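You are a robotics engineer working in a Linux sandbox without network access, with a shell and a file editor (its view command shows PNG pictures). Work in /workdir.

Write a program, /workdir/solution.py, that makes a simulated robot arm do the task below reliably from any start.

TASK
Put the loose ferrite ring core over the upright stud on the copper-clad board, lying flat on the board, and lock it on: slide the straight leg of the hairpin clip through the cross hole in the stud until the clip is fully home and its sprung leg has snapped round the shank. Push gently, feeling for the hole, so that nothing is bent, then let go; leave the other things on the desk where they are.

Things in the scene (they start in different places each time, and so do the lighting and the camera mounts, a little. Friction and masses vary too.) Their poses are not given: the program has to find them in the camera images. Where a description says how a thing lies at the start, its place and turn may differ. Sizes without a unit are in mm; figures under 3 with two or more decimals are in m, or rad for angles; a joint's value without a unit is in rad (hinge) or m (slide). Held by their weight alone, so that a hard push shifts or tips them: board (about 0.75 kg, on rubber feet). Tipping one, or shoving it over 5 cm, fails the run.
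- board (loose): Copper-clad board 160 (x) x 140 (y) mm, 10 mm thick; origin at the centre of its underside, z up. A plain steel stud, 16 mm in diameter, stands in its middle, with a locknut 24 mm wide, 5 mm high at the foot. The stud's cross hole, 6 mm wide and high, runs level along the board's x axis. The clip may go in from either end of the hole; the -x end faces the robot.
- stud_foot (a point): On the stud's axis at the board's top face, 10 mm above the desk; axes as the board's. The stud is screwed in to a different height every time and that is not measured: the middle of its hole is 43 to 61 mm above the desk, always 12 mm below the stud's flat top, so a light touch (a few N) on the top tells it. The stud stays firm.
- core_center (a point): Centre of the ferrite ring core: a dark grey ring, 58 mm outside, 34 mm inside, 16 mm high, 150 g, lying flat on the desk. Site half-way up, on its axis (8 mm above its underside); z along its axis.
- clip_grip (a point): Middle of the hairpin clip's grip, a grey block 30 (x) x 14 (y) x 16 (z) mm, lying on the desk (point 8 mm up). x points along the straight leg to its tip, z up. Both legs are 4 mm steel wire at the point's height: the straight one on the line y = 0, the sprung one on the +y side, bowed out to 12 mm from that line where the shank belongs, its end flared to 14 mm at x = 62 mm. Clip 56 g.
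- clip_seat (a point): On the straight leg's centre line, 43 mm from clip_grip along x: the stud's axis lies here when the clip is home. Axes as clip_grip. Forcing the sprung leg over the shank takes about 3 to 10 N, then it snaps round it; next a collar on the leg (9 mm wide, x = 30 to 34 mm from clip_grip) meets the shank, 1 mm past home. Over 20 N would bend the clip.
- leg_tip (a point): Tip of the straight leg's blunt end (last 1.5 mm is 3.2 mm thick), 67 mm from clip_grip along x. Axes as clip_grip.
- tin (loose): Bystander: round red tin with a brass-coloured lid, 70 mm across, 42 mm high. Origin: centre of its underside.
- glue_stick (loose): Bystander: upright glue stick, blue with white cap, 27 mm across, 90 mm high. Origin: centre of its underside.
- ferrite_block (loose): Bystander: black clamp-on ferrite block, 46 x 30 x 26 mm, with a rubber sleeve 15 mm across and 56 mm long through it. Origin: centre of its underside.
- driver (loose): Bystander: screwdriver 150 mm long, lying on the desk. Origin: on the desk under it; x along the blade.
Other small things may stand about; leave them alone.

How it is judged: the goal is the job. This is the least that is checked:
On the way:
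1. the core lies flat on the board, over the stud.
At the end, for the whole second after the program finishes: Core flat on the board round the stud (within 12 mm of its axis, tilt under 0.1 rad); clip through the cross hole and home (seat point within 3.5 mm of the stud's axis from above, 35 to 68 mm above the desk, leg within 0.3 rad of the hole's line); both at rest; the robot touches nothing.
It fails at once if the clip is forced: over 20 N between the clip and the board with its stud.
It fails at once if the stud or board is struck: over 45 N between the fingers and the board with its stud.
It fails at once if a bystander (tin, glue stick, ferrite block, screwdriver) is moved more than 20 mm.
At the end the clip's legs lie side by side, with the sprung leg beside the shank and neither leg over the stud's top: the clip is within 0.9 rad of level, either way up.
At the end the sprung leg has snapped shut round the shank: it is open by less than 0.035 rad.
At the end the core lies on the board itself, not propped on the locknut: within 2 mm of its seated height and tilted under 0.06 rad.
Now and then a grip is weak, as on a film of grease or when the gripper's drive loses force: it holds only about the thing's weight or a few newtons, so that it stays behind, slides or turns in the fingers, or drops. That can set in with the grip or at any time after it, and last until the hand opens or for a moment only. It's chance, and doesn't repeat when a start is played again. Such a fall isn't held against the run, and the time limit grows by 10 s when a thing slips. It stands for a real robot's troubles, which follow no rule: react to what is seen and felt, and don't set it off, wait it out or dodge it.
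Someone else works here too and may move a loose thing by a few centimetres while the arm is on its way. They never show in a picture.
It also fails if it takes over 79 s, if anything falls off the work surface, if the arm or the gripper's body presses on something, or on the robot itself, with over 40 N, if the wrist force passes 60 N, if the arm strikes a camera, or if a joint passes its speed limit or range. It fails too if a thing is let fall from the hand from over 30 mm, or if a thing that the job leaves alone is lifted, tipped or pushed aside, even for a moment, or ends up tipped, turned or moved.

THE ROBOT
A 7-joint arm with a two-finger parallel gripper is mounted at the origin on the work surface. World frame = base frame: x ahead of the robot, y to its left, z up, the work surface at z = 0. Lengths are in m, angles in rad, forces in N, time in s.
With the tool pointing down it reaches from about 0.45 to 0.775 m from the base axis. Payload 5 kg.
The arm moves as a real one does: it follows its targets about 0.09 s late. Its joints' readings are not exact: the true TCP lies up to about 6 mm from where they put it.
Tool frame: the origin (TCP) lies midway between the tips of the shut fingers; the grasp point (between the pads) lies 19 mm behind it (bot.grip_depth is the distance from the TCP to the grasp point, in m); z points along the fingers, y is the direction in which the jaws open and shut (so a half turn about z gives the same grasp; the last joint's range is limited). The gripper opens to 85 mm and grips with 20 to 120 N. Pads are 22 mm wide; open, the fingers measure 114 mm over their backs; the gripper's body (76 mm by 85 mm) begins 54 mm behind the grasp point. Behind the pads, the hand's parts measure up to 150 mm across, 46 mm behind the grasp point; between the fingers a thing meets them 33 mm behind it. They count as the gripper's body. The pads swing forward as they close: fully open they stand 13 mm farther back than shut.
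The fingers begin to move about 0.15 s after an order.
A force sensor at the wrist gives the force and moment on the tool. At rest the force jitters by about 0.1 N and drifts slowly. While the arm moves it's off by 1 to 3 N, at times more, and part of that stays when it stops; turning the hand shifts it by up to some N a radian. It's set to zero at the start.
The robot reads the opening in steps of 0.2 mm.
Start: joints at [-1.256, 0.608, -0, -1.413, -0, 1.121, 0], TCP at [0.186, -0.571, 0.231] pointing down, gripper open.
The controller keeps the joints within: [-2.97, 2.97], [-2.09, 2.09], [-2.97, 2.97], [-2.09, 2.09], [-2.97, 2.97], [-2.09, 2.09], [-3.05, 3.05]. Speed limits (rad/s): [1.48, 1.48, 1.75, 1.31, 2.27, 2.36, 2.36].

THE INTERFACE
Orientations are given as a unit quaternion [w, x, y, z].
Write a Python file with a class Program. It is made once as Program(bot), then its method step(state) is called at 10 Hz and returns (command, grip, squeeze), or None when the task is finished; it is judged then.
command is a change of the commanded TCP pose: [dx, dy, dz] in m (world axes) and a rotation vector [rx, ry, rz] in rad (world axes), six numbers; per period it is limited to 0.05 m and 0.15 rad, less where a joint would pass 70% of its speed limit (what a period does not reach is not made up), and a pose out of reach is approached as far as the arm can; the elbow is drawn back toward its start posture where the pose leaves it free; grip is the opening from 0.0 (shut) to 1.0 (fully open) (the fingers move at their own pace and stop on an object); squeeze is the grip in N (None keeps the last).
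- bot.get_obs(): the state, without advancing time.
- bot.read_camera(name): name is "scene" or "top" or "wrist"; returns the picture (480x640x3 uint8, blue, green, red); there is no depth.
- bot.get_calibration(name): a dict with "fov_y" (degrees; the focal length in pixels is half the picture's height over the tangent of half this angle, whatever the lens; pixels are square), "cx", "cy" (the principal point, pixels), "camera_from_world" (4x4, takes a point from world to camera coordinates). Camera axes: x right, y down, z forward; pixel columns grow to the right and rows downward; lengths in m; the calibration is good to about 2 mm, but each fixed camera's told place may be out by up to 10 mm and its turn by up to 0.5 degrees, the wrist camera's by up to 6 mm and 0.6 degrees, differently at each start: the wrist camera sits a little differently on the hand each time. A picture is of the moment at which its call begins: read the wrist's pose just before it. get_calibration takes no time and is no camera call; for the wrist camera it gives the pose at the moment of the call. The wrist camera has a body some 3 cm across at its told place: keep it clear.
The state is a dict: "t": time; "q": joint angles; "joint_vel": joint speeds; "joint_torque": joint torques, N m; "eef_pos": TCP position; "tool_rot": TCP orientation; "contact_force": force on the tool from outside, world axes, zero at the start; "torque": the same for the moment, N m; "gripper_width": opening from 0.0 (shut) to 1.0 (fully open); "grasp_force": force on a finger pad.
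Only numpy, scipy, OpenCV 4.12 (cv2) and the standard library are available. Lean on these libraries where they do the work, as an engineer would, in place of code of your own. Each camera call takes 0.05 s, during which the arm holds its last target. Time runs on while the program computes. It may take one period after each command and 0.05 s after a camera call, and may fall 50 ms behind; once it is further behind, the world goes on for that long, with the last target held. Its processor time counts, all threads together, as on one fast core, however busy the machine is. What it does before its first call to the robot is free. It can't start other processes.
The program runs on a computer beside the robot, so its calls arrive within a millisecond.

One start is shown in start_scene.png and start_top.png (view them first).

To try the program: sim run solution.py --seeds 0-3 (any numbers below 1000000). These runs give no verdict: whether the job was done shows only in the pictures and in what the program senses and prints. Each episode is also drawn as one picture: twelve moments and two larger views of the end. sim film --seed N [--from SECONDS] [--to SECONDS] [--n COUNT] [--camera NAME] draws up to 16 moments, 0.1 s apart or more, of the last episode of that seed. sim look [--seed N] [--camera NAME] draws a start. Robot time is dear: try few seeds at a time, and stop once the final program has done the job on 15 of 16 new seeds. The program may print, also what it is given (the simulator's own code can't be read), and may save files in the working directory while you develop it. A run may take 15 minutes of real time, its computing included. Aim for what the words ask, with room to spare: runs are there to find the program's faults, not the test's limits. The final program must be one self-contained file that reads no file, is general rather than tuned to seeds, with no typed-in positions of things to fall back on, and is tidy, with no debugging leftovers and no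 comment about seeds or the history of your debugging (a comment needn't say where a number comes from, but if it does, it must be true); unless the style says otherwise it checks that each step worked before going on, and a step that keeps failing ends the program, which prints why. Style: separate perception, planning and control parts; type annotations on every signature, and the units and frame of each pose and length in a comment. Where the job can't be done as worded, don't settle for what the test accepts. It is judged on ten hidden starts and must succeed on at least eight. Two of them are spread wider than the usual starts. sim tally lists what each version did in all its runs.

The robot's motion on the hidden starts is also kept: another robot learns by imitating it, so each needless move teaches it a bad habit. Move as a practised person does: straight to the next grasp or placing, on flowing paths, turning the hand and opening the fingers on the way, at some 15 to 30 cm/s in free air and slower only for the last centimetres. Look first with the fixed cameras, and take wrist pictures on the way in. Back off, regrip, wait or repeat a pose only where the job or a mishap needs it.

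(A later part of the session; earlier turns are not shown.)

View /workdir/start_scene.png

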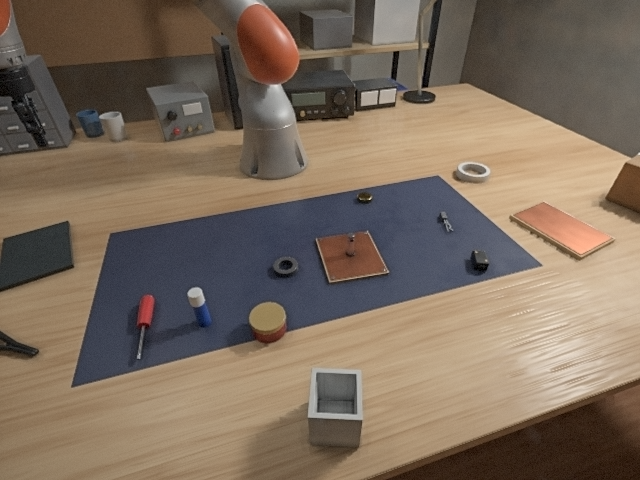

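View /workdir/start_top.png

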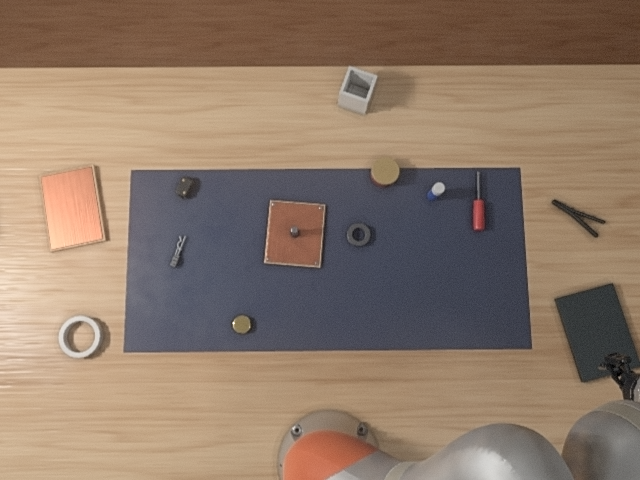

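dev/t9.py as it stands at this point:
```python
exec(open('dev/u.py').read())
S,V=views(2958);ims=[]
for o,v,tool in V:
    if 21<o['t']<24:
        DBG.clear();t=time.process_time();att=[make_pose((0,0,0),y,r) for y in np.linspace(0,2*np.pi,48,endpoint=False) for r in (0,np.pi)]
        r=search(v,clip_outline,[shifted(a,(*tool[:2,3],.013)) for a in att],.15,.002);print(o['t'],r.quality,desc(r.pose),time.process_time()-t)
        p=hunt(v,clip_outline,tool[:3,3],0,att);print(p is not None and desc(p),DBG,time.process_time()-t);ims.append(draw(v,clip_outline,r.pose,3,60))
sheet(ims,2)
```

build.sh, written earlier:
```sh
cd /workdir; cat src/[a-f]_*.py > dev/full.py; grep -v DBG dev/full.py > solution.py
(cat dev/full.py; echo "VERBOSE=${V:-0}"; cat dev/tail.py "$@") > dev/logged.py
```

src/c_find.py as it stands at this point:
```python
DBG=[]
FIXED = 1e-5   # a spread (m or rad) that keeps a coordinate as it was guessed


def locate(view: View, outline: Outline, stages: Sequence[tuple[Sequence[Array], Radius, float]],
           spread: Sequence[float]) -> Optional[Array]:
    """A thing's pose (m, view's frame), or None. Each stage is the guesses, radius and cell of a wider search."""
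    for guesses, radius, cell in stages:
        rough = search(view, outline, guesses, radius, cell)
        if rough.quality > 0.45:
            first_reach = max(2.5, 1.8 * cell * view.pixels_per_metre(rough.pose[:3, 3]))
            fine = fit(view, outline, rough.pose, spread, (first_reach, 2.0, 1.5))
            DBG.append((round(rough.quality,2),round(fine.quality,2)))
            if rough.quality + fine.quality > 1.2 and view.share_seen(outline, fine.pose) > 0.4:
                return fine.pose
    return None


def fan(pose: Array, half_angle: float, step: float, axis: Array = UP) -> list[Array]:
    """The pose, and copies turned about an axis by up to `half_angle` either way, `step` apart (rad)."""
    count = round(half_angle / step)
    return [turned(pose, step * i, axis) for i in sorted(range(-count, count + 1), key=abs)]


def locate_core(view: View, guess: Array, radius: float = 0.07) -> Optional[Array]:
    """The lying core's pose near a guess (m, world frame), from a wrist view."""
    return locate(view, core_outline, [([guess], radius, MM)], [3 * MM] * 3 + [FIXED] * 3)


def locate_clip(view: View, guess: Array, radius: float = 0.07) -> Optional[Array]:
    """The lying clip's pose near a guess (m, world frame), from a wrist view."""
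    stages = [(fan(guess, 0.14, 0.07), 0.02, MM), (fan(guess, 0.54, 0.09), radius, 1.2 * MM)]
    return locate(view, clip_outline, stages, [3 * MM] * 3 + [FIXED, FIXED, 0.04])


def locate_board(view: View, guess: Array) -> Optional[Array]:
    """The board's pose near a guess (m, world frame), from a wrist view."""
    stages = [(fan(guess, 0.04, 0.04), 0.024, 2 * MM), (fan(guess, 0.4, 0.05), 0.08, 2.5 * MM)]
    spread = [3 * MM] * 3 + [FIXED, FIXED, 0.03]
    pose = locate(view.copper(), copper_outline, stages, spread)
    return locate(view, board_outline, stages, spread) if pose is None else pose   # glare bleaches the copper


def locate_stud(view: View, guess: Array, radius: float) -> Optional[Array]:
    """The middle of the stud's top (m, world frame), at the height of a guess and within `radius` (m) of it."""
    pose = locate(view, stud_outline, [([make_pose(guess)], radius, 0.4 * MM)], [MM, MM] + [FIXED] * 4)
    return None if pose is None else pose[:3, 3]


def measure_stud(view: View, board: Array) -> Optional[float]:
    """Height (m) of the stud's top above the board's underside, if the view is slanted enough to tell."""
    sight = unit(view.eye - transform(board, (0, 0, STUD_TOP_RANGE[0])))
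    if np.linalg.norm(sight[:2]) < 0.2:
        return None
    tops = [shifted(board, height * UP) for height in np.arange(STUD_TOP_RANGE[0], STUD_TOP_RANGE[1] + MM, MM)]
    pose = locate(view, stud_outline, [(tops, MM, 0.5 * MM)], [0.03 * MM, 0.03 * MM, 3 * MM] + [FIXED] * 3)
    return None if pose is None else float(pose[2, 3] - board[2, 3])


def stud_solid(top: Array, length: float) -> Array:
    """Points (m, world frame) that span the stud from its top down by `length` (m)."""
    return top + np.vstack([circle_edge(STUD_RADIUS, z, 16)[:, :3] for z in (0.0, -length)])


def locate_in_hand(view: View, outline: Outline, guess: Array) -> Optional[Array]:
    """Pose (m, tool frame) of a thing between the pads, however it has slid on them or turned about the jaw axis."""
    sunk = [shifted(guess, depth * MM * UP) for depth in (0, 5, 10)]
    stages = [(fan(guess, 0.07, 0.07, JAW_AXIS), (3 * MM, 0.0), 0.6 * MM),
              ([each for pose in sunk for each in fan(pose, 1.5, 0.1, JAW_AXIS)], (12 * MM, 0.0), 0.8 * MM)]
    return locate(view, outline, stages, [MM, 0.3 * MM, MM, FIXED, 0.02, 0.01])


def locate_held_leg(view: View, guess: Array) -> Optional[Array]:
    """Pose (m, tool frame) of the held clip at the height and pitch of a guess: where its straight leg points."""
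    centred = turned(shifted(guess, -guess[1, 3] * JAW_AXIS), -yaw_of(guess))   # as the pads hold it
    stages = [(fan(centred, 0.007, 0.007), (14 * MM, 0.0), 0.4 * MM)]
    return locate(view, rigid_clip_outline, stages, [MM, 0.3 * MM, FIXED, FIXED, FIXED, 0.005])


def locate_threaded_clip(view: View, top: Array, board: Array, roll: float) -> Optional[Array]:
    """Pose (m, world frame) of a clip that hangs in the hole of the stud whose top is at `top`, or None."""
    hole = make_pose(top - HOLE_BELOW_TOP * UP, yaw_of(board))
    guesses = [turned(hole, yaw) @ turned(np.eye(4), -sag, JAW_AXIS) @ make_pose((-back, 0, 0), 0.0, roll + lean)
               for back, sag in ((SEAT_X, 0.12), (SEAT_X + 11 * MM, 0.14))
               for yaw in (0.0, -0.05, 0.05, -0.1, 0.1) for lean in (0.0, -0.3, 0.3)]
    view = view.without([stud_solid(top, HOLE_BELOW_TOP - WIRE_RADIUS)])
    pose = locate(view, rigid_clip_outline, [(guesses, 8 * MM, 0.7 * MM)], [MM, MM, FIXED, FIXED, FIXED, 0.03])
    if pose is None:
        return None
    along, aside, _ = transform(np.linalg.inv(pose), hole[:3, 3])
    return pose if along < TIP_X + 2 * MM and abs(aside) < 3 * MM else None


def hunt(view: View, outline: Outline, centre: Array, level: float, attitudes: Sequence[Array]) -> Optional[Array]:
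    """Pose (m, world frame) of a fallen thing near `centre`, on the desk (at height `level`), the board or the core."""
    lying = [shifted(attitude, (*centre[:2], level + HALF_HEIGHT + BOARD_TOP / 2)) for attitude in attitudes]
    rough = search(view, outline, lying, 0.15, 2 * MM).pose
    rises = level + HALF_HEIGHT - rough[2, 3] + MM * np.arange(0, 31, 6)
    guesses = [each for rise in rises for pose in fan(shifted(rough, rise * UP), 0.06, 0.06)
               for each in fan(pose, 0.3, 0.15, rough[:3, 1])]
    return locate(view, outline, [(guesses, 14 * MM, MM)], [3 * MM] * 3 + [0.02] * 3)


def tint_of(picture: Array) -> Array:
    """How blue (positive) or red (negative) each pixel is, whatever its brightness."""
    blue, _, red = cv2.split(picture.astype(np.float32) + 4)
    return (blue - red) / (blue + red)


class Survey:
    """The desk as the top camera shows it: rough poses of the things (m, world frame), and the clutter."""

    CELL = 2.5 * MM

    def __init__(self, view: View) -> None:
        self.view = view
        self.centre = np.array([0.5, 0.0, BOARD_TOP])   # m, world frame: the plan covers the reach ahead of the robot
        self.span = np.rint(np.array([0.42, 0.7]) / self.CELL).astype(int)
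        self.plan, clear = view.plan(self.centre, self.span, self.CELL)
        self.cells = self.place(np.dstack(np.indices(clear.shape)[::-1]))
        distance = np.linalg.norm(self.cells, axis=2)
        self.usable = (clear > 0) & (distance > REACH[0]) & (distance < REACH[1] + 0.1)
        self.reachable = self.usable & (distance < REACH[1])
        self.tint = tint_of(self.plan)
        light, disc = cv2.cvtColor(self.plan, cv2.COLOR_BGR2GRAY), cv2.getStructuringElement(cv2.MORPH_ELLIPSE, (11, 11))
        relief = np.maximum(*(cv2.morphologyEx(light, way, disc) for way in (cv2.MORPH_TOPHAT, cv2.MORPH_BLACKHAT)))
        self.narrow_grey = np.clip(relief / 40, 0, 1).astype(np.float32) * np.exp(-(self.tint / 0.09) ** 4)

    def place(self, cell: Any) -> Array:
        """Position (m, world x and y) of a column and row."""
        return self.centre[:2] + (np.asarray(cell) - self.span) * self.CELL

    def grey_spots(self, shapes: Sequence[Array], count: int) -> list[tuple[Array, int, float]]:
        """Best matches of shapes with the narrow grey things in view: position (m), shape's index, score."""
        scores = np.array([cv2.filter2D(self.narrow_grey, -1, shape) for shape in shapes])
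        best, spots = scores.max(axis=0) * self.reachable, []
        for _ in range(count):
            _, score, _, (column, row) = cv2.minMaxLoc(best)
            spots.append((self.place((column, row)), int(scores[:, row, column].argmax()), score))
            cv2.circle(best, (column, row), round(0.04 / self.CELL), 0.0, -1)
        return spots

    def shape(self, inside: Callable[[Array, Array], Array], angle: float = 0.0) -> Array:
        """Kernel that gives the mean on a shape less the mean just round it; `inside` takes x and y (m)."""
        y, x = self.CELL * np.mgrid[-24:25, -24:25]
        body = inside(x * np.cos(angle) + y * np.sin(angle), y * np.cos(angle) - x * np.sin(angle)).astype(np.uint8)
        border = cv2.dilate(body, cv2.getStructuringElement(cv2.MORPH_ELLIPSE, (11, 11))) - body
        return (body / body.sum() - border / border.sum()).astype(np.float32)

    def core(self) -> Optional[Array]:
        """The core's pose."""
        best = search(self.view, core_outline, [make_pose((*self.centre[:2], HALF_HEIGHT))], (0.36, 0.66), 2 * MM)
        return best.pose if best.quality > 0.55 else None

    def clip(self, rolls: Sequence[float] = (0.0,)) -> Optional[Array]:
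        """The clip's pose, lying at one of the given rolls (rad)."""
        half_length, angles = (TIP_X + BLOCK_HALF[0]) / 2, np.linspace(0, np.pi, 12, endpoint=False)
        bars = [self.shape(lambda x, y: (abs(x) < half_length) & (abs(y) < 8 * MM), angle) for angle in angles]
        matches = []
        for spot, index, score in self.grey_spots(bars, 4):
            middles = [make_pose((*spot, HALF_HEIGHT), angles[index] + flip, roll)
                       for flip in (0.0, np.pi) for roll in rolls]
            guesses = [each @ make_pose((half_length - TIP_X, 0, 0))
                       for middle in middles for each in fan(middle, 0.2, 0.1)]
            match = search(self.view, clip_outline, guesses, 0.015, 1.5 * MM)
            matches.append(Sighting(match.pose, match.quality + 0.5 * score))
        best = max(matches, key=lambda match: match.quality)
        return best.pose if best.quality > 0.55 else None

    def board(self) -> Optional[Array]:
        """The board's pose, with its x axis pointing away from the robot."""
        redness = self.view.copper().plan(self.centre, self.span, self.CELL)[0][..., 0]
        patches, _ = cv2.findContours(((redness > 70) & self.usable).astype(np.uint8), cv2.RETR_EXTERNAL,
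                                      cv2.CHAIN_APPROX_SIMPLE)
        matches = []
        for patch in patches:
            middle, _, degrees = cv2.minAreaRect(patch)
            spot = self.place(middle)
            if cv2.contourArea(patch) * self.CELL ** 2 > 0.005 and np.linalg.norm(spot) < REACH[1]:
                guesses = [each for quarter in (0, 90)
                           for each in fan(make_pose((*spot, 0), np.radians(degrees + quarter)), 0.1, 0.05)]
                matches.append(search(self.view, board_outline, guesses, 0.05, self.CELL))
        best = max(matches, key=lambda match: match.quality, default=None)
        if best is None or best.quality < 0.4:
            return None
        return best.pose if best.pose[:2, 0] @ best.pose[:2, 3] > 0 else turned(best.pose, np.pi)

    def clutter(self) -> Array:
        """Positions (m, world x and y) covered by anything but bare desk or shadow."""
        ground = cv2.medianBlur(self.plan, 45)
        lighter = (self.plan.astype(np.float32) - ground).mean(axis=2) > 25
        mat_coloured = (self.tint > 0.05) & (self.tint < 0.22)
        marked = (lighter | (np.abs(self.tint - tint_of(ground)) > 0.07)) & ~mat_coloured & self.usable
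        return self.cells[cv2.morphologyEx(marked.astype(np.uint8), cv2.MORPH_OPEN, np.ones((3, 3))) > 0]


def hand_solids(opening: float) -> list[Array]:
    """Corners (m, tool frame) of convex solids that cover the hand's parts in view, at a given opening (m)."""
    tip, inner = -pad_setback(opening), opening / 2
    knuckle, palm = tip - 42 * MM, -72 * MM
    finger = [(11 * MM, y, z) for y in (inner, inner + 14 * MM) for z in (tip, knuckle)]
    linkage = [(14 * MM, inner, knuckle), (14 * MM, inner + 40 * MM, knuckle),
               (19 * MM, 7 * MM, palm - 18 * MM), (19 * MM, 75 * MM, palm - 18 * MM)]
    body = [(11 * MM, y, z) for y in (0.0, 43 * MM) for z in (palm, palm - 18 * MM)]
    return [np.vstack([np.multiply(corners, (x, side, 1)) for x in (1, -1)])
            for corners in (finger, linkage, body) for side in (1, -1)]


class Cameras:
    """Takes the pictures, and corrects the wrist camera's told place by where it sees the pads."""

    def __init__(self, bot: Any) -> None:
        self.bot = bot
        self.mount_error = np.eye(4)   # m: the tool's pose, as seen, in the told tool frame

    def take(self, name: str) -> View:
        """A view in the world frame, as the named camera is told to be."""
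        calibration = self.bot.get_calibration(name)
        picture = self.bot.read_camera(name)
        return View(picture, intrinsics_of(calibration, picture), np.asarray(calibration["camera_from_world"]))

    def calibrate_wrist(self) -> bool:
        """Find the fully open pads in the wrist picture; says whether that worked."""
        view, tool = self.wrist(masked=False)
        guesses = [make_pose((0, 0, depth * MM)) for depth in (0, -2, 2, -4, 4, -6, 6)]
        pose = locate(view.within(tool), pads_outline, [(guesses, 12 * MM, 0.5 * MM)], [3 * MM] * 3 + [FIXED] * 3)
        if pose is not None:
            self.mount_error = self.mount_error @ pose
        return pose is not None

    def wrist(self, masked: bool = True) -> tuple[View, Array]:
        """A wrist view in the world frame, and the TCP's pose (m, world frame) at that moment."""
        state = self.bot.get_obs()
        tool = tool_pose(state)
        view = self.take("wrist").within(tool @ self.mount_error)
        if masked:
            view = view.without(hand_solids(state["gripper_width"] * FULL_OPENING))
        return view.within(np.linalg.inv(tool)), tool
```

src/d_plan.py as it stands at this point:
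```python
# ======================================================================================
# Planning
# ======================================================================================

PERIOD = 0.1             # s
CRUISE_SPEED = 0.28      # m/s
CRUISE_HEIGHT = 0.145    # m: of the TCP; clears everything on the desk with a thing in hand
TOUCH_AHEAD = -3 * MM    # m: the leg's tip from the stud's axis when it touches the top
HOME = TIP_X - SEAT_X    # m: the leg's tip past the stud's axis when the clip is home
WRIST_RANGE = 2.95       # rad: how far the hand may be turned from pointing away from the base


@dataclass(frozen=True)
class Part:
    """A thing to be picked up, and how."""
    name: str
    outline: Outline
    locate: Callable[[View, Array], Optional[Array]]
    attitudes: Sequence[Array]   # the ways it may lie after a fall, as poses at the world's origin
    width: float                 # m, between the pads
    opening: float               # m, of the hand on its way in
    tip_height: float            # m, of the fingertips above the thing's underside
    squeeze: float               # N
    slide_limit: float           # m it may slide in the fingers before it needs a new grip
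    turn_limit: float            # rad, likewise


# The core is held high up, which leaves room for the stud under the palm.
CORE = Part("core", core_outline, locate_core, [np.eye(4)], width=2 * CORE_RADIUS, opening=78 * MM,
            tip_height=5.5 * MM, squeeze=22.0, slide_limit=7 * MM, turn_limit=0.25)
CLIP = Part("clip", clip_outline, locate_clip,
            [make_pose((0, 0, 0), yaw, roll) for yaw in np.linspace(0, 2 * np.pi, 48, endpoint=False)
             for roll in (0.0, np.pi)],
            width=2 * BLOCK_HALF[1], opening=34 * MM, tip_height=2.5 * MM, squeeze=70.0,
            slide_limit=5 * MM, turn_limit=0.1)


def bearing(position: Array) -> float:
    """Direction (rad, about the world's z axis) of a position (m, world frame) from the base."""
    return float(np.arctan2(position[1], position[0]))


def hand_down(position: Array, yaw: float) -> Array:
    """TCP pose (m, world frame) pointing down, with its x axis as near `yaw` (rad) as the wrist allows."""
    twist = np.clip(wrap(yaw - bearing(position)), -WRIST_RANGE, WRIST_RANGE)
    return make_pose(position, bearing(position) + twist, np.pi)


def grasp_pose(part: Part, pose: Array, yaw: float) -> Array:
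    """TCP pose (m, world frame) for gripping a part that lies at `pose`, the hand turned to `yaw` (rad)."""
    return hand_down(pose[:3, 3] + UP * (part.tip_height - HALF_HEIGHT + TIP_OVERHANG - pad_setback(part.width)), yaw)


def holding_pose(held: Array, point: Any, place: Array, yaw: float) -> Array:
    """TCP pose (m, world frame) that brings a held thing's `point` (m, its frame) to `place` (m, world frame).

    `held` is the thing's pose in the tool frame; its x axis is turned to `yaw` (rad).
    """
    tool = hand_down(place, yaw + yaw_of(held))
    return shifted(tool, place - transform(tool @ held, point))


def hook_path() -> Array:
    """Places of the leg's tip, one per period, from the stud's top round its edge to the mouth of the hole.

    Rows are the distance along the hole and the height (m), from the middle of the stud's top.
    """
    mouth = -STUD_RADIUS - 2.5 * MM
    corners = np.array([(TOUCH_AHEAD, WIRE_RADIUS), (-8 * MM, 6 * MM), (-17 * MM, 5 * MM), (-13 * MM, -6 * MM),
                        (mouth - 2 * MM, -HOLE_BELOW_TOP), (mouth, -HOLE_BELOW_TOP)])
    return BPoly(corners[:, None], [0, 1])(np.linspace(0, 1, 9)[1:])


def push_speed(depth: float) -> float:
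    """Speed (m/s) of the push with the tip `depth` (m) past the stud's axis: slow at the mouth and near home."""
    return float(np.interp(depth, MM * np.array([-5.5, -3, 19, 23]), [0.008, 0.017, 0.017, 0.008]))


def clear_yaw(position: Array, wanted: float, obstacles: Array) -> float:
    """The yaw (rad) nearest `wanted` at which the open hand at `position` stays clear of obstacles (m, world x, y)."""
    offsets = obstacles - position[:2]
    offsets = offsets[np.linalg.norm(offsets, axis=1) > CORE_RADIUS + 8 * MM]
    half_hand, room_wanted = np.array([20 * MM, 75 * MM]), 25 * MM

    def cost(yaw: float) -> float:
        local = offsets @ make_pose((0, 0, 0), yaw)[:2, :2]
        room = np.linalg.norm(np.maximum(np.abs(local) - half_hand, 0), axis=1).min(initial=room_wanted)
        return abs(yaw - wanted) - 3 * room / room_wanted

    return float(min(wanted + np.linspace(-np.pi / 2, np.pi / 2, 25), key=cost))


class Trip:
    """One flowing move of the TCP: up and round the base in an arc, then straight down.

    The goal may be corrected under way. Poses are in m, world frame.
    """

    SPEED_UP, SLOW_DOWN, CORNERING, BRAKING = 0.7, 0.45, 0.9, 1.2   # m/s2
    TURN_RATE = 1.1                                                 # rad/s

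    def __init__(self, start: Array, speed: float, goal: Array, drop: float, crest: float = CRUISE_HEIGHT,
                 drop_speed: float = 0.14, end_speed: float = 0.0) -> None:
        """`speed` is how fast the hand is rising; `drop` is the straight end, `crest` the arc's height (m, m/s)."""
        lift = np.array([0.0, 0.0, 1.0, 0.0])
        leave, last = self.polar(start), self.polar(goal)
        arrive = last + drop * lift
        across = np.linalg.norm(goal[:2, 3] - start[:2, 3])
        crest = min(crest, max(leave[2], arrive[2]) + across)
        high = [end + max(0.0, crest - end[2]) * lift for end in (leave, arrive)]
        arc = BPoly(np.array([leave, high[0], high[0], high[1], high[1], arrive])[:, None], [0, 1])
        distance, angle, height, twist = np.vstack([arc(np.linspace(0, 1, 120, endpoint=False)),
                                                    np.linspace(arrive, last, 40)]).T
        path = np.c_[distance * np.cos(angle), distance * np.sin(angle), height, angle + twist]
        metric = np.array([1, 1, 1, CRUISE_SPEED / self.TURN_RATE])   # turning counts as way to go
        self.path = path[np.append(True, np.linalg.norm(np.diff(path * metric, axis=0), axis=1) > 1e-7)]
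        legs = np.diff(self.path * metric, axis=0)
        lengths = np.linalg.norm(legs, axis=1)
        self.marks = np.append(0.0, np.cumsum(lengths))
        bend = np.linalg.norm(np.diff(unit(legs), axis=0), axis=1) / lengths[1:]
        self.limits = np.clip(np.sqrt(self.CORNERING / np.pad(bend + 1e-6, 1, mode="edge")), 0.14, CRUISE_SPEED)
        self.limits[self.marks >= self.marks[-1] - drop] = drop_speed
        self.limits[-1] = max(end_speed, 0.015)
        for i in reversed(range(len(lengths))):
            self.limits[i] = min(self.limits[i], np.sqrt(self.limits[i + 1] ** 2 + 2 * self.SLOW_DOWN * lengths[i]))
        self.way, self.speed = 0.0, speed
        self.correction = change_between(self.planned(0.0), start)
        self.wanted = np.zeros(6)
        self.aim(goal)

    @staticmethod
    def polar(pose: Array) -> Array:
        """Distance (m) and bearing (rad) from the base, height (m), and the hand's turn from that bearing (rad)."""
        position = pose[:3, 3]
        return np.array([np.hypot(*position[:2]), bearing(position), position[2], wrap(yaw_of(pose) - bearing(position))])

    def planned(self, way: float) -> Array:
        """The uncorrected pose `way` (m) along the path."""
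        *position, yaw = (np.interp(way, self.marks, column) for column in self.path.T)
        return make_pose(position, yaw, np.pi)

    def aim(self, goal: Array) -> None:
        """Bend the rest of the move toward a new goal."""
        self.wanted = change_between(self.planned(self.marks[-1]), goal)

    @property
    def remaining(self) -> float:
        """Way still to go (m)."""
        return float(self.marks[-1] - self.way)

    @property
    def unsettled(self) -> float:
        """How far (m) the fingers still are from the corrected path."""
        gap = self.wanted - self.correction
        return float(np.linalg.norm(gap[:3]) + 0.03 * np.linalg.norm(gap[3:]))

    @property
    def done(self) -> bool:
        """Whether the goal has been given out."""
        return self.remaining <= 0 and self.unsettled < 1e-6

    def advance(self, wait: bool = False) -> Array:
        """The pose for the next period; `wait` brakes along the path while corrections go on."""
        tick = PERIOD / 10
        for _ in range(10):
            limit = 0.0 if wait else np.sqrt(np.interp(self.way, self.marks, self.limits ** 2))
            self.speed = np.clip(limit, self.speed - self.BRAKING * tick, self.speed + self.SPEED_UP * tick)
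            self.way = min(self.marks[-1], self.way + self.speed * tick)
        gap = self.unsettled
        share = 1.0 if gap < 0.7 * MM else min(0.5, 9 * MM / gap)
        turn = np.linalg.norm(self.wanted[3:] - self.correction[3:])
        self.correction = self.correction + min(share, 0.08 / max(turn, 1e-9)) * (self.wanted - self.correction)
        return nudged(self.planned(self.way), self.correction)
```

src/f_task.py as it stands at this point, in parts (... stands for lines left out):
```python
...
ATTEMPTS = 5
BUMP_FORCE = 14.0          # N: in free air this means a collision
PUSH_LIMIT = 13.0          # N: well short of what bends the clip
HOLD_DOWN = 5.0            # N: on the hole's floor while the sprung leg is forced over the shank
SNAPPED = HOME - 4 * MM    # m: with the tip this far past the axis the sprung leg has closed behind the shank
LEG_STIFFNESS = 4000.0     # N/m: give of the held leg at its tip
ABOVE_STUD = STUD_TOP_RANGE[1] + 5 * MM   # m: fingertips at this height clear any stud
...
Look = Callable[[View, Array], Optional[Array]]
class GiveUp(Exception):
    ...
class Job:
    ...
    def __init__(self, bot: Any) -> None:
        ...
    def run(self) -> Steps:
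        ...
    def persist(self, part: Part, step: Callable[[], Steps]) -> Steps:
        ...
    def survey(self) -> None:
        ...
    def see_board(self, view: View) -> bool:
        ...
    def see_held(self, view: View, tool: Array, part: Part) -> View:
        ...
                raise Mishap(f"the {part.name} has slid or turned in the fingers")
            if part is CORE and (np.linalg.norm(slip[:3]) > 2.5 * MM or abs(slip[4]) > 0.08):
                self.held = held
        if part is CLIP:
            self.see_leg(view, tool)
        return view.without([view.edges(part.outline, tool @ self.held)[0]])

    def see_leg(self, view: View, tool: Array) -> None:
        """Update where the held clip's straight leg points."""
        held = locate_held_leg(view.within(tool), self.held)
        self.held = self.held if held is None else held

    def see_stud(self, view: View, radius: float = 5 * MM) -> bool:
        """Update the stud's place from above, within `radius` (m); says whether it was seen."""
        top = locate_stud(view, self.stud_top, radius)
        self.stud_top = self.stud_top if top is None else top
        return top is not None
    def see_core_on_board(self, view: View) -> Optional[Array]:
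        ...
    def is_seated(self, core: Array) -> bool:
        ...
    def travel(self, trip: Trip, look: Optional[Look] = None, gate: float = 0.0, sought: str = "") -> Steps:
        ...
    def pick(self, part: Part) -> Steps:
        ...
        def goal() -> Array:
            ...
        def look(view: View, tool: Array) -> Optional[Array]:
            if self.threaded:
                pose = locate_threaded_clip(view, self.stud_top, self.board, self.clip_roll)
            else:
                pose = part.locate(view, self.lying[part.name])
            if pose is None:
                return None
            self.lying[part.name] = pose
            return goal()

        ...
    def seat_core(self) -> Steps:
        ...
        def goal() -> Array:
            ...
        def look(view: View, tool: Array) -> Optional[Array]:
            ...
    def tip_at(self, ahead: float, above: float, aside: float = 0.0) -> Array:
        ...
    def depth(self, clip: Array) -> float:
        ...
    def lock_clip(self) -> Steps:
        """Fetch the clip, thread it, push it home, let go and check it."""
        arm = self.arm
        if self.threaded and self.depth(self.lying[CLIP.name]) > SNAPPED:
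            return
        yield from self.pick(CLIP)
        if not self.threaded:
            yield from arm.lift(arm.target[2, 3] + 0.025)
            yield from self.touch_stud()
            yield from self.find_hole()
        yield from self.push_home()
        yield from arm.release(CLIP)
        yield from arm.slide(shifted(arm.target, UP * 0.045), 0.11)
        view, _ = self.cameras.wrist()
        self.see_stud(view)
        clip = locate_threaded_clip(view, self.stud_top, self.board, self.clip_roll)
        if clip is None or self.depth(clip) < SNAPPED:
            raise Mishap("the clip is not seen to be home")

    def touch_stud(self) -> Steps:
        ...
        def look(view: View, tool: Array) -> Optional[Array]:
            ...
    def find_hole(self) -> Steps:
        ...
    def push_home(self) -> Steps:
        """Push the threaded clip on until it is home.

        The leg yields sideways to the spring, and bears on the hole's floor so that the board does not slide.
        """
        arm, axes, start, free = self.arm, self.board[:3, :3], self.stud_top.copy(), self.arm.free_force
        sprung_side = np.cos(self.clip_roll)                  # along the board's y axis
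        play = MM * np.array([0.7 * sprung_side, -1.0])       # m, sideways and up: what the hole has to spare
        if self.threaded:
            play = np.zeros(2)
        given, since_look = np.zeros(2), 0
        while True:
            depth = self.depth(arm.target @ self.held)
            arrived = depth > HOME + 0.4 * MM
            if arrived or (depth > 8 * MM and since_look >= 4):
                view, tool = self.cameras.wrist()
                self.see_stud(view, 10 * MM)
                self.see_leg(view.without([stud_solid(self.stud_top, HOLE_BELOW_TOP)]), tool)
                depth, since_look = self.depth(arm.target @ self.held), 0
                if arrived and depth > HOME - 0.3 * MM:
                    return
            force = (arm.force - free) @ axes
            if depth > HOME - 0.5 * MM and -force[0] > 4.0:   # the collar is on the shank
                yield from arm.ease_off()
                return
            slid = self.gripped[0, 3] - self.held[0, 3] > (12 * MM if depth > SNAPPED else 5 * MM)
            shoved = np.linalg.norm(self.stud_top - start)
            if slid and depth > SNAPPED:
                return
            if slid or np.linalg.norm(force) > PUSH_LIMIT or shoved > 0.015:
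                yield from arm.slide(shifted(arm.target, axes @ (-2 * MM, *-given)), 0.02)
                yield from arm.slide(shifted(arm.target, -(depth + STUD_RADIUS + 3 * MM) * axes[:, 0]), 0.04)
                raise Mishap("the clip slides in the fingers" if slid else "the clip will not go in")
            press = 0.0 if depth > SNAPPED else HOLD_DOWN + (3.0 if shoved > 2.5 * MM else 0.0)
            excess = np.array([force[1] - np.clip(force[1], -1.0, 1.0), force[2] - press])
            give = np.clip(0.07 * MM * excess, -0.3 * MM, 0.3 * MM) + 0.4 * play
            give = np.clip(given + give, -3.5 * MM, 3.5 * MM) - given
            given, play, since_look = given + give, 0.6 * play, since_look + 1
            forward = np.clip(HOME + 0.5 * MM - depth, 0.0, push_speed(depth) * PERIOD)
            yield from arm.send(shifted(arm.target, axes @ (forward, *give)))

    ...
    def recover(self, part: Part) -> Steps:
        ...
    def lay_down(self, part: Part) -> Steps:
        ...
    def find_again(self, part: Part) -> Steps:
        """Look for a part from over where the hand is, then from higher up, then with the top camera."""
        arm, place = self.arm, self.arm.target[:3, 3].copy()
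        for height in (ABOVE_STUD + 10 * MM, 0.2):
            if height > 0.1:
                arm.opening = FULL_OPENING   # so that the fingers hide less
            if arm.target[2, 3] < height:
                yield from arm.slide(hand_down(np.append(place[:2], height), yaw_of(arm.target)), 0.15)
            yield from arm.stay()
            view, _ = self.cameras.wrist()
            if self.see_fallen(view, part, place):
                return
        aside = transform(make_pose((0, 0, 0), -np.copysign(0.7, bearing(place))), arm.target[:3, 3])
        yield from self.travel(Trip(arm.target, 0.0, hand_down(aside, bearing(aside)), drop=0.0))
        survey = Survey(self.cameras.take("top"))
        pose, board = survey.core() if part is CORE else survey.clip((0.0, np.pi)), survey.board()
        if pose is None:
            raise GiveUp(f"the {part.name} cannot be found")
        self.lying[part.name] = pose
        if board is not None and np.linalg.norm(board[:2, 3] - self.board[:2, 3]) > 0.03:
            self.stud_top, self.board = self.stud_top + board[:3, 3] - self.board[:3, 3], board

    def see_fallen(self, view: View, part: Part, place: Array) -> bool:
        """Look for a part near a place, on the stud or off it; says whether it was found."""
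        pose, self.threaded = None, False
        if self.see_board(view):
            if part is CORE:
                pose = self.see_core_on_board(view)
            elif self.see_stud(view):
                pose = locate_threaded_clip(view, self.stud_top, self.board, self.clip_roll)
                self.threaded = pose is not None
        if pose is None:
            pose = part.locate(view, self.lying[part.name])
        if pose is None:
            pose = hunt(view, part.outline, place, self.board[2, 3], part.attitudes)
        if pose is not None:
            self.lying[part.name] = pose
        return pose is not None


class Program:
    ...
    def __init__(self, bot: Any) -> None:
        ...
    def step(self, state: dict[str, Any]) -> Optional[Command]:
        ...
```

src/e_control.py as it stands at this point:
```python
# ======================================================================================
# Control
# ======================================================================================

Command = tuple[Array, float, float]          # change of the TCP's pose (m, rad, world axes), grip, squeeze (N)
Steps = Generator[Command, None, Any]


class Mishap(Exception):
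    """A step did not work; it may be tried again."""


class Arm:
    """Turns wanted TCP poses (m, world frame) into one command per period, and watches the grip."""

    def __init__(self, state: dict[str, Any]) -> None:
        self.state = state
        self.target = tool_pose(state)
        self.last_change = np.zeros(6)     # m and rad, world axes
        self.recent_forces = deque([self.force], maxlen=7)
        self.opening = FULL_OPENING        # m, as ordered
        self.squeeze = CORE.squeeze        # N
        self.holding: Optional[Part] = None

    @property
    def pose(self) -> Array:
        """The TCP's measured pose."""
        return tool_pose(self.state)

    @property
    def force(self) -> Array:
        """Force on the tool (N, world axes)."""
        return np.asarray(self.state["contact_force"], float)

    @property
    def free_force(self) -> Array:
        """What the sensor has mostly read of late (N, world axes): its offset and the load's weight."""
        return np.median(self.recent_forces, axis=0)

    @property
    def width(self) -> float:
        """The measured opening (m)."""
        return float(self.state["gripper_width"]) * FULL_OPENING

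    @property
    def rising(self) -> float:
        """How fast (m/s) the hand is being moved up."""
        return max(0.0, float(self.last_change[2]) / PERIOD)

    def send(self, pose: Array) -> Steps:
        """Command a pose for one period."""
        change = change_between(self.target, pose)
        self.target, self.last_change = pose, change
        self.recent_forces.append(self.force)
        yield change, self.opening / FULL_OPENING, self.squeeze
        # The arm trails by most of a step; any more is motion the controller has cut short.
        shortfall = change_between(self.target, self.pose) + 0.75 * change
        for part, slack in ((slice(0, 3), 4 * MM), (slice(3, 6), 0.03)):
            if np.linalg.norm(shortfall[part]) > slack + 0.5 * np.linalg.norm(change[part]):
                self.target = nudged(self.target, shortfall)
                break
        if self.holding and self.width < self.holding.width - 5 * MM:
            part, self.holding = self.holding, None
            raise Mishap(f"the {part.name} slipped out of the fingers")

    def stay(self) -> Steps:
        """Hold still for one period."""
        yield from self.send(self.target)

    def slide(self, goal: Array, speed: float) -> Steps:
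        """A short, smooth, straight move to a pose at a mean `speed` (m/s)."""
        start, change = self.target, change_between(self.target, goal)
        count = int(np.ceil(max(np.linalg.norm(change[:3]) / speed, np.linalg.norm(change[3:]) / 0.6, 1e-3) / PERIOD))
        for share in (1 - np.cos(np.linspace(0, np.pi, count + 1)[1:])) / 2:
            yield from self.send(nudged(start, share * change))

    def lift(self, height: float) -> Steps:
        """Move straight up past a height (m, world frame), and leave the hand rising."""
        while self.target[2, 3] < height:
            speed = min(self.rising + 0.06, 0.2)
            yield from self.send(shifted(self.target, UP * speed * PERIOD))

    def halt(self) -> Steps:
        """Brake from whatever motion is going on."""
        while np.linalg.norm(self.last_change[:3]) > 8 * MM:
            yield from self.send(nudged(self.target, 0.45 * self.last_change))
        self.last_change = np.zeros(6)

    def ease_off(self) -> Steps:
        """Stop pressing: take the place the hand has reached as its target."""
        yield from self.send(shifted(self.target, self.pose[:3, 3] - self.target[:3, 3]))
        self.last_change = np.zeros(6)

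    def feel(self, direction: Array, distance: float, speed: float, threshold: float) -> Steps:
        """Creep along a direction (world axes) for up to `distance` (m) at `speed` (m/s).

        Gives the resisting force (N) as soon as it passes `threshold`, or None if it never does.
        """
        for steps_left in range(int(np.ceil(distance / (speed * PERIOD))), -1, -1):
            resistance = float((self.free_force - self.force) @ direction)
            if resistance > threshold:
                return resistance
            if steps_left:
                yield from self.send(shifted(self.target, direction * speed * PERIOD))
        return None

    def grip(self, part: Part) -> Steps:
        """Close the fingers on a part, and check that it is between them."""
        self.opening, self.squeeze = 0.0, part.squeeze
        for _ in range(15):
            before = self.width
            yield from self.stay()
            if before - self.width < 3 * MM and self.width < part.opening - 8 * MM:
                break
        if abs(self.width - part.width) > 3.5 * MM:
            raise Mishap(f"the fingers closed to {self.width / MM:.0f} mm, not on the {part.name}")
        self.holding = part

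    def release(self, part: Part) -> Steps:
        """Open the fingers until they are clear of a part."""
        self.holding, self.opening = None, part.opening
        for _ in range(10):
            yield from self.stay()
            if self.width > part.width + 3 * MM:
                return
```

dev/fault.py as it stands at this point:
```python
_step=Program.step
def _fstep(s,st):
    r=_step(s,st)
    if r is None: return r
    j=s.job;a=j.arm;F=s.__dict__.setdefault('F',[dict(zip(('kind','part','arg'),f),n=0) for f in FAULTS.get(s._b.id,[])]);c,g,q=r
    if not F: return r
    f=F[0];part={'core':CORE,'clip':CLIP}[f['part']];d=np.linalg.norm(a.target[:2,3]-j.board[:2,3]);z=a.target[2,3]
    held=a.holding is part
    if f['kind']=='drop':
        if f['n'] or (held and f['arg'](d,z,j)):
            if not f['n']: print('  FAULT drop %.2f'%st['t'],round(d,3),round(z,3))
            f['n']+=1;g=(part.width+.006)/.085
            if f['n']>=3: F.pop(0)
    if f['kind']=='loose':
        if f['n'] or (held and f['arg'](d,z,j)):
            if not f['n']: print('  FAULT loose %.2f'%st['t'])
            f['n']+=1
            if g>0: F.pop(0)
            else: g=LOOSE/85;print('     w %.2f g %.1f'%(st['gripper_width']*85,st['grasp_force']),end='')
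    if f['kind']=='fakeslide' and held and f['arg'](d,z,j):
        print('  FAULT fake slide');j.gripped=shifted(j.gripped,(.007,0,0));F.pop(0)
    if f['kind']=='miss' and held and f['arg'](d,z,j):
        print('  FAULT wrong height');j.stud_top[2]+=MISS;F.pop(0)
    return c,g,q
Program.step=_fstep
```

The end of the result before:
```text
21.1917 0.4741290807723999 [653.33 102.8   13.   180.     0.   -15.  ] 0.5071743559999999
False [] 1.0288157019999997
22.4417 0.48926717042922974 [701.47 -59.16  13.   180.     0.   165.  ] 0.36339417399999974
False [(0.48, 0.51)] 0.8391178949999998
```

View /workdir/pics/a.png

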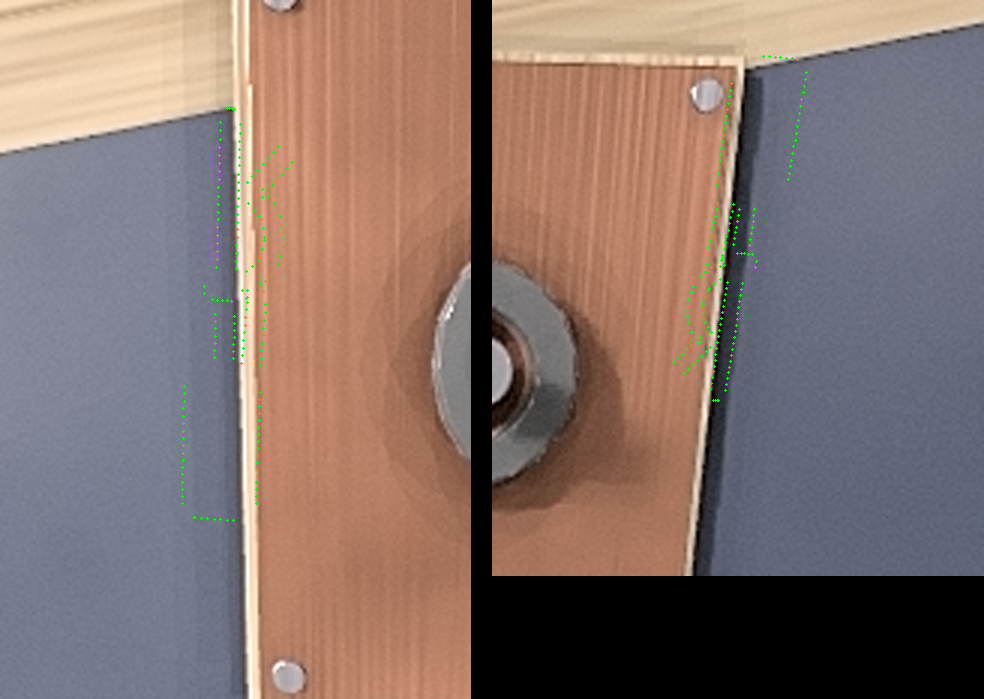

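```bash
cd /workdir; python3 - <<'E'
exec(open('dev/ed.py').read())
s=open('src/c_find.py').read()
a=s.index('def hunt');b=s.index('def tint_of')
s=s[:a]+'''def locate_fallen(view: View, outline: Outline, rough: Array) -> Optional[Array]:
    """Pose (m, world frame) of a thing roughly found at desk level, which may lie on the board or lean on the core."""
    raised = [shifted(rough, (view.eye - rough[:3, 3]) * rise / (view.eye[2] - rough[2, 3]))
              for rise in MM * np.arange(0, 31, 6)]
    guesses = [each for high in raised for pose in fan(high, 0.06, 0.06) for each in fan(pose, 0.3, 0.15, rough[:3, 1])]
    return locate(view, outline, [(guesses, 10 * MM, MM)], [3 * MM] * 3 + [0.02] * 3)


'''+s[b:]
open('src/c_find.py','w').write(s)
sub('src/c_find.py',("The desk as the top camera shows it","The desk as one view shows it from above"),
("np.exp(-(self.tint / 0.09) ** 4)","np.exp(-(self.tint / 0.09) ** 4) * clear"))
s=open('src/d_plan.py').read()
import re
s=s.replace("    attitudes: Sequence[Array]   # the ways it may lie after a fall, as poses at the world's origin\n","    spot: Callable[[Survey], Optional[Array]]   # finds it wherever and however it has fallen\n")
s=s.replace("locate_core, [np.eye(4)], width","locate_core, Survey.core, width")
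s,n=re.subn(r'locate_clip,\n\s+\[make_pose.*?np\.pi\)\],\n\s+width',"locate_clip, lambda survey: survey.clip(rolls=(0.0, np.pi)),\n            width",s,flags=re.S);assert n==1
open('src/d_plan.py','w').write(s)
sub('src/f_task.py',("            pose = hunt(view, part.outline, place, self.board[2, 3], part.attitudes)\n","            rough = part.spot(Survey(view))\n            pose = None if rough is None else locate_fallen(view, part.outline, rough)\n"),
("self.see_fallen(view, part, place)","self.see_fallen(view, part)"),("part: Part, place: Array) -> bool:\n        \"\"\"Look for a part near a place,","part: Part) -> bool:\n        \"\"\"Look for a part in a wrist view,"),
("survey.core() if part is CORE else survey.clip((0.0, np.pi)), survey","part.spot(survey), survey"))
sub('dev/tail.py',("'hunt'","'locate_fallen'"))
E
cat > dev/t9.py <<'E'
exec(open('dev/u.py').read())
ims=[]
for i,ts,ol in((2958,(21,24),clip_outline),(61609,(21.5,22.5),clip_outline),(23205,(6.2,6.9),core_outline),(44850,(21,23),clip_outline)):
  S,V=views(i)
  for o,v,tool in V:
    if ts[0]<o['t']<ts[1]:
        DBG.clear();t=time.process_time();Sv=Survey(v);r=Sv.clip((0,np.pi)) if ol is clip_outline else Sv.core();t1=time.process_time()-t
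        p=None if r is None else locate_fallen(v,ol,r);print(i,o['t'],r is not None and desc(r),p is not None and desc(p),DBG,t1,time.process_time()-t)
        ims.append(draw(v,ol,p if p is not None else r,2,50) if r is not None else cv2.resize(v.picture,None,fx=.7,fy=.7))
sheet(ims,4)
E
python3 dev/t9.py
```

View /workdir/pics/a.png

```text
2958 21.1917 False False [] 0.21861316000000008 0.21862347800000004
2958 22.4417 [538.37  88.9    8.   180.     0.   174.27] [539.91  87.55   9.92 176.61  -0.56 171.31] [(0.74, 0.97)] 0.223044491 0.3462813309999999
61609 21.675 [455.34  75.81   8.     0.     0.     9.27] [456.76  76.1   11.37  -0.32  -8.28   8.36] [(0.74, 0.72)] 0.27735635400000014 0.43147391699999993
61609 21.925 [455.34  75.81   8.     0.     0.     9.27] [456.97  75.94  11.16  -1.42  -8.36   8.24] [(0.73, 0.72)] 0.26146240099999973 0.37079772199999983
23205 6.375 [620. -18.   8.   0.   0.   0.] [621.97 -15.5   17.06  -2.53   0.09  -3.45] [(0.67, 0.86)] 0.05831945100000002 0.17501961500000007
23205 6.725 [620. -16.   8.   0.   0.   0.] [621.85 -14.67  18.41  -1.34   0.65  -0.09] [(0.73, 0.87)] 0.054621795000000084 0.22513904900000004
44850 22.225 [ 600.51 -191.79    8.      0.      0.    -41.46] [ 599.94 -192.65    8.24   -2.58   -0.3   -39.71] [(0.72, 0.94)] 0.2416782180000001 0.3883731240000001
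44850 22.575 [ 600.51 -191.79    8.      0.      0.    -41.46] [ 600.12 -192.64    8.57   -0.59   -0.27  -39.98] [(0.72, 0.89)] 0.31176155800000016 0.44665868100000017
```

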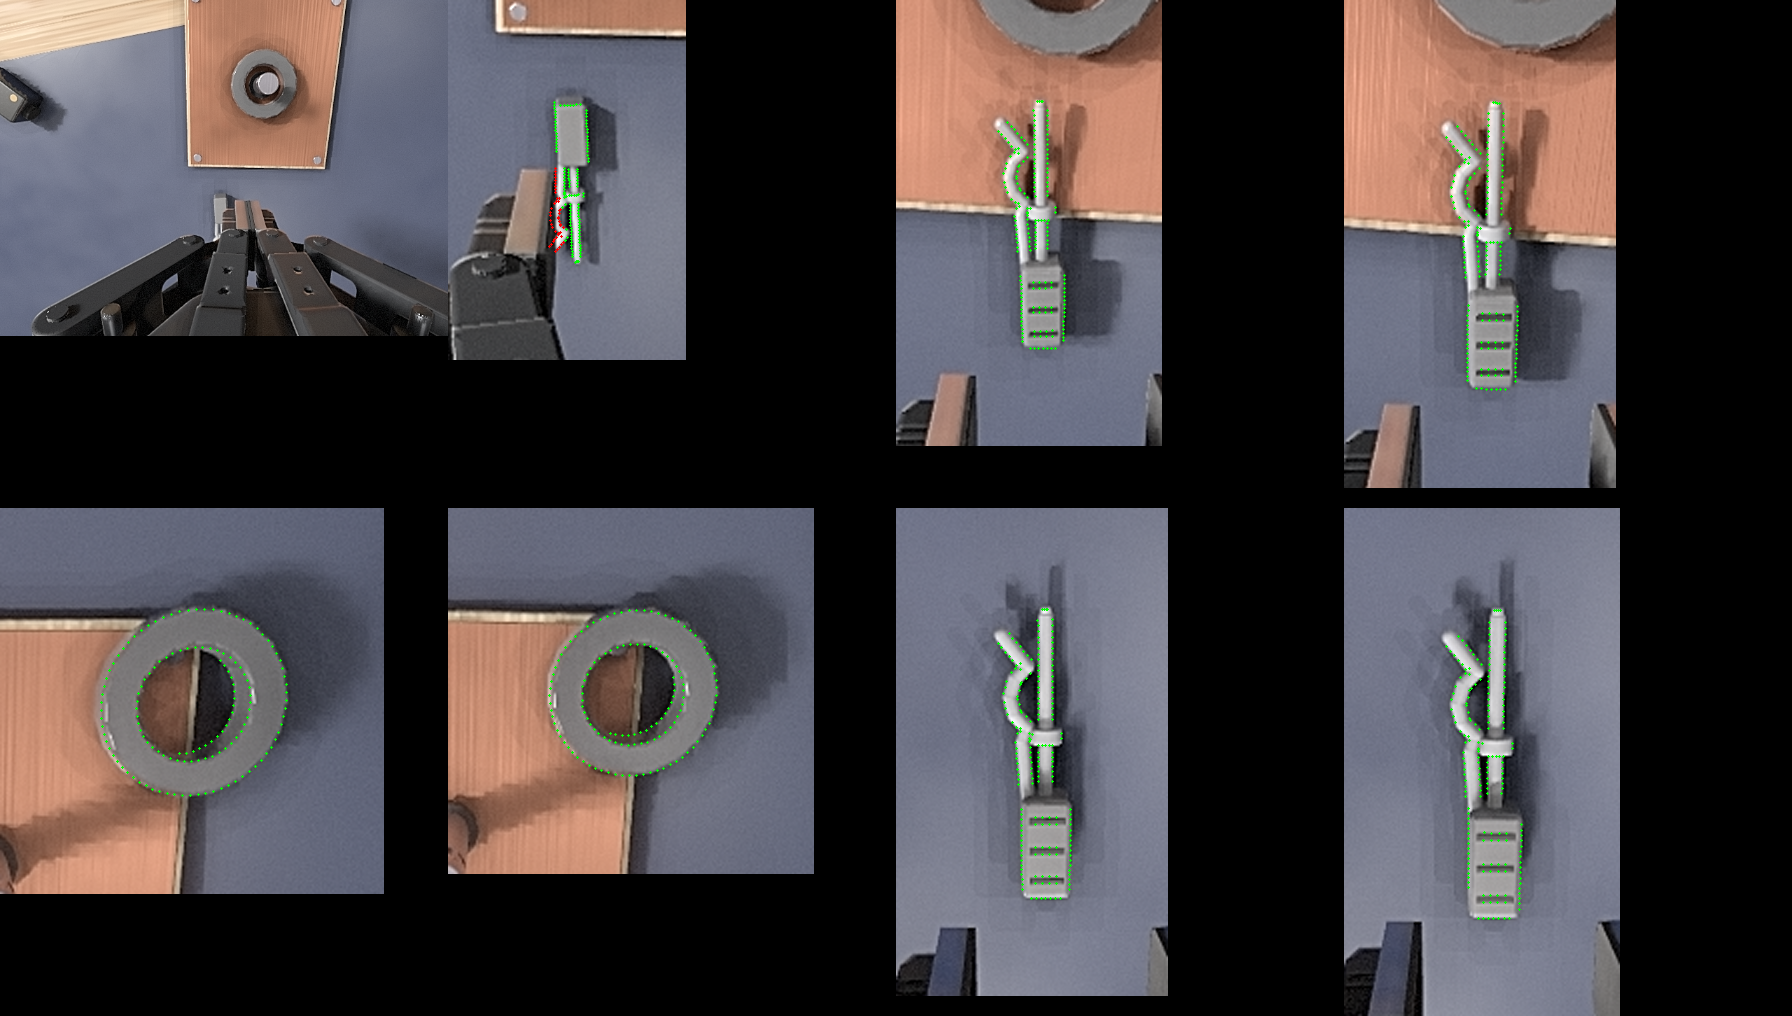

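```bash
cd /workdir; python3 - <<'E'
exec(open('dev/ed.py').read())
sub('src/d_plan.py',('''    return hand_down(pose[:3, 3] + UP * (part.tip_height - HALF_HEIGHT + TIP_OVERHANG - pad_setback(part.width)), yaw)
''','''    tool = hand_down(pose[:3, 3], yaw)
    pitch = np.arcsin(pose[2, 0]) if part is CLIP else 0.0
    if abs(pitch) > 0.06:   # it leans on something or hangs in the hole: grip it square
        tool = turned(tool, np.clip(pitch, -0.35, 0.35), tool[:3, 1])
    back = part.tip_height - HALF_HEIGHT + TIP_OVERHANG - pad_setback(part.width)
    return shifted(tool, -back * tool[:3, 2])
'''),
('drop_speed: float = 0.14, end_speed: float = 0.0)','drop_speed: float = 0.14)'),('max(end_speed, 0.015)','0.015'))
sub('src/f_task.py',
('''        if not self.threaded:
            yield from arm.lift(''','''        if self.threaded:
            yield from arm.slide(self.tip_at(self.depth(arm.target @ self.held), -HOLE_BELOW_TOP), 0.02)
        else:
            yield from arm.lift('''),
('''        if self.threaded:
            play = np.zeros(2)
        given, since_look = np.zeros(2), 0
''','''        given, since_look, unseen = np.zeros(2), 0, 0
'''),
('(depth > 8 * MM and since_look >= 4)','(depth > 2 * MM and since_look >= 4)'),
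('''                self.see_leg(view.without([stud_solid(self.stud_top, HOLE_BELOW_TOP)]), tool)
                depth, since_look = self.depth(arm.target @ self.held), 0
                if arrived and depth''','''                seen = self.see_leg(view.without([stud_solid(self.stud_top, HOLE_BELOW_TOP)]), tool)
                depth, since_look, unseen = self.depth(arm.target @ self.held), 0, 0 if seen else unseen + 1
                if arrived and seen and depth'''),
('''            if slid or np.linalg.norm(force) > PUSH_LIMIT or shoved > 0.015:
''','''            if slid or unseen > 1 or np.linalg.norm(force) > PUSH_LIMIT or shoved > 0.015:
'''),
('''fingers" if slid else''','''fingers" if slid or unseen else'''),
('''    def see_leg(self, view: View, tool: Array) -> None:
        """Update where the held clip's straight leg points."""
        held = locate_held_leg(view.within(tool), self.held)
        self.held = self.held if held is None else held
''','''    def see_leg(self, view: View, tool: Array) -> bool:
        """Update where the held clip's straight leg points; says whether it was seen."""
        held = locate_held_leg(view.within(tool), self.held)
        self.held = self.held if held is None else held
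        return held is not None
'''),
('''            yield from arm.stay()
            view, _ = self.cameras.wrist()
''','''            yield from arm.stay()
            yield from arm.open_to(arm.opening - 4 * MM)
            view, _ = self.cameras.wrist()
'''))
s=open('src/e_control.py').read()
a=s.index('        for _ in range(10):\n            yield from self.stay()\n            if self.width > part.width')
s=s[:a]+'''        yield from self.open_to(part.width + 3 * MM)

    def open_to(self, width: float) -> Steps:
        """Wait, for a second at most, until the opening fingers have passed a width (m)."""
        for _ in range(10):
            if self.width > width:
                return
            yield from self.stay()


'''
open('src/e_control.py','w').write(s)
E
cat > dev/f1.py <<'E'
LOOSE=13.93;MISS=.0022
FAULTS={23205:[('drop','core',lambda d,z,j:d<.02 and z<.115),('miss','clip',lambda d,z,j:z<j.stud_top[2]-.003 and d<.09)],
 2958:[('drop','clip',lambda d,z,j:d<.075 and z<j.stud_top[2]+.008)],
 44850:[('loose','clip',lambda d,z,j:z<j.stud_top[2]-.005 and d<.076)],
 61609:[('drop','core',lambda d,z,j:z>.006),('loose','clip',lambda d,z,j:z>.03)]}
E
sed -i "s/;print('     w %.2f g %.1f'%(st\['gripper_width'\]\*85,st\['grasp_force'\]),end='')/;f['n']==5 and print('     g',st['grasp_force'])/" dev/fault.py
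V=0 sh dev/build.sh dev/fault.py dev/f1.py; sim run dev/logged.py --seeds 3,4,5,6
```

```text
seed 3: stopped at 33.17 s: the force at the wrist passed 60 N (33.17 s, 1.23 s of it while the program computed)
  peaks (forces smoothed over 0.04 s; joint_speed as a share of its limit): {'wrist_N': 62.68, 'joint_speed': 0.66}; upsets: ['core was moved 25 mm at 1.6 s']
  printed:
    id 61609
      FAULT drop 3.84 0.283 0.01
    4.5 s: the core slipped out of the fingers
      10.54 feel [-0. -0. -1.] went 3.1 of 6.5 4.7
      core on board [-0.14  0.66 17.98] [(0.69, 0.74)] mount [-1.12  1.41 -2.73]
      FAULT loose 13.84
         g 0.0
    14.5 s: the clip is no longer where it was in the fingers
      18.50 feel [-0.49  0.02 -0.87] went 63.1 of 69.8 34.2
    21.0 s: the clip is not where it was
    23.8 s: the clip is no longer where it was in the fingers
    24.0 s: the clip slipped out of the fingers
    26.5 s: the clip is no longer where it was in the fingers
      30.50 feel [-0.49  0.02 -0.87] went 60.5 of 69.8 9.8
seed 4: ran (11.53 s, 0.18 s of it while the program computed)
  peaks (forces smoothed over 0.04 s; joint_speed as a share of its limit): {'wrist_N': 9.61, 'joint_speed': 0.32}
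  printed:
    id 23205
      FAULT drop 5.78 0.0 0.106
    6.4 s: the core slipped out of the fingers
      core on board [-2.02  8.95 18.55] [(0.66, 0.58)] mount [-0.33  1.41  4.81]
    8.1 s: the core is not where it was
      core on board [-1.53  8.31 20.34] [(0.68, 0.7)] mount [-0.33  1.41  4.81]
    8.9 s: the core is not where it was
      core on board [-1.39  8.31 20.84] [(0.67, 0.72)] mount [-0.33  1.41  4.81]
    9.5 s: the core is not where it was
      core on board [-1.91  8.9  19.41] [(0.67, 0.75)] mount [-0.33  1.41  4.81]
    10.1 s: the core is not where it was
    Stopped: 5 tries with the core failed, the last because the core is not where it was.
seed 5: ran (26.2 s, 0.55 s of it while the program computed)
  peaks (forces smoothed over 0.04 s; joint_speed as a share of its limit): {'wrist_N': 14.15, 'joint_speed': 0.6}
  printed:
    id 2958
      7.58 feel [-0. -0. -1.] went 2.5 of 6.5 9.3
      core on board [ 0.45 -0.46 18.54] [(0.68, 0.73)] mount [2.5  2.55 2.32]
      FAULT drop 14.22 0.071 0.063
    14.8 s: the clip slipped out of the fingers
      threaded None []
      20.20 feel [-0. -0. -1.] went 6.4 of 9.5 2.9
      21.90 feel [ 0.98 -0.2  -0.  ] went 5.8 of 6.0 None
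      24.00 push: F min [-5.34 -0.58  0.09] max [0.21 2.08 7.36] stud moved [-0.64  0.49 -0.  ] depth 24.7 held [   0.89    0.23   -1.6  -180.      0.      0.23] top 57.0 56.2
      threaded depth 24.2 [(0.69, 0.75)]
    Done: the core is seated and the clip is home.
seed 6: stopped at 44.28 s: the force at the wrist passed 60 N (44.28 s, 3.08 s of it while the program computed)
  peaks (forces smoothed over 0.04 s; joint_speed as a share of its limit): {'wrist_N': 63.79, 'joint_speed': 0.36}
  printed:
    id 44850
      10.17 feel [-0. -0. -1.] went 2.1 of 6.5 5.6
      core on board [ 0.02 -0.24 17.69] [(0.67, 0.72)] mount [-1.56  3.11 -4.56]
      17.32 feel [-0. -0. -1.] went 7.8 of 9.5 2.9
      FAULT loose 18.32
         g 0.0
      19.02 feel [ 0.99 -0.12 -0.  ] went 5.8 of 6.0 None
    20.6 s: the clip slides in the fingers
      23.02 feel [ 0.  0. -1.] went 0.8 of 1.5 None
    28.4 s: the clip is not where it was
    31.5 s: the clip is not where it was
    34.8 s: the clip is not where it was
seed 3 drawn, picture: /workdir/pics/film_48_3.png
seed 4 drawn, picture: /workdir/pics/film_48_4.png
seed 5 drawn, picture: /workdir/pics/film_48_5.png
seed 6 drawn, picture: /workdir/pics/film_48_6.png
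4 run
```

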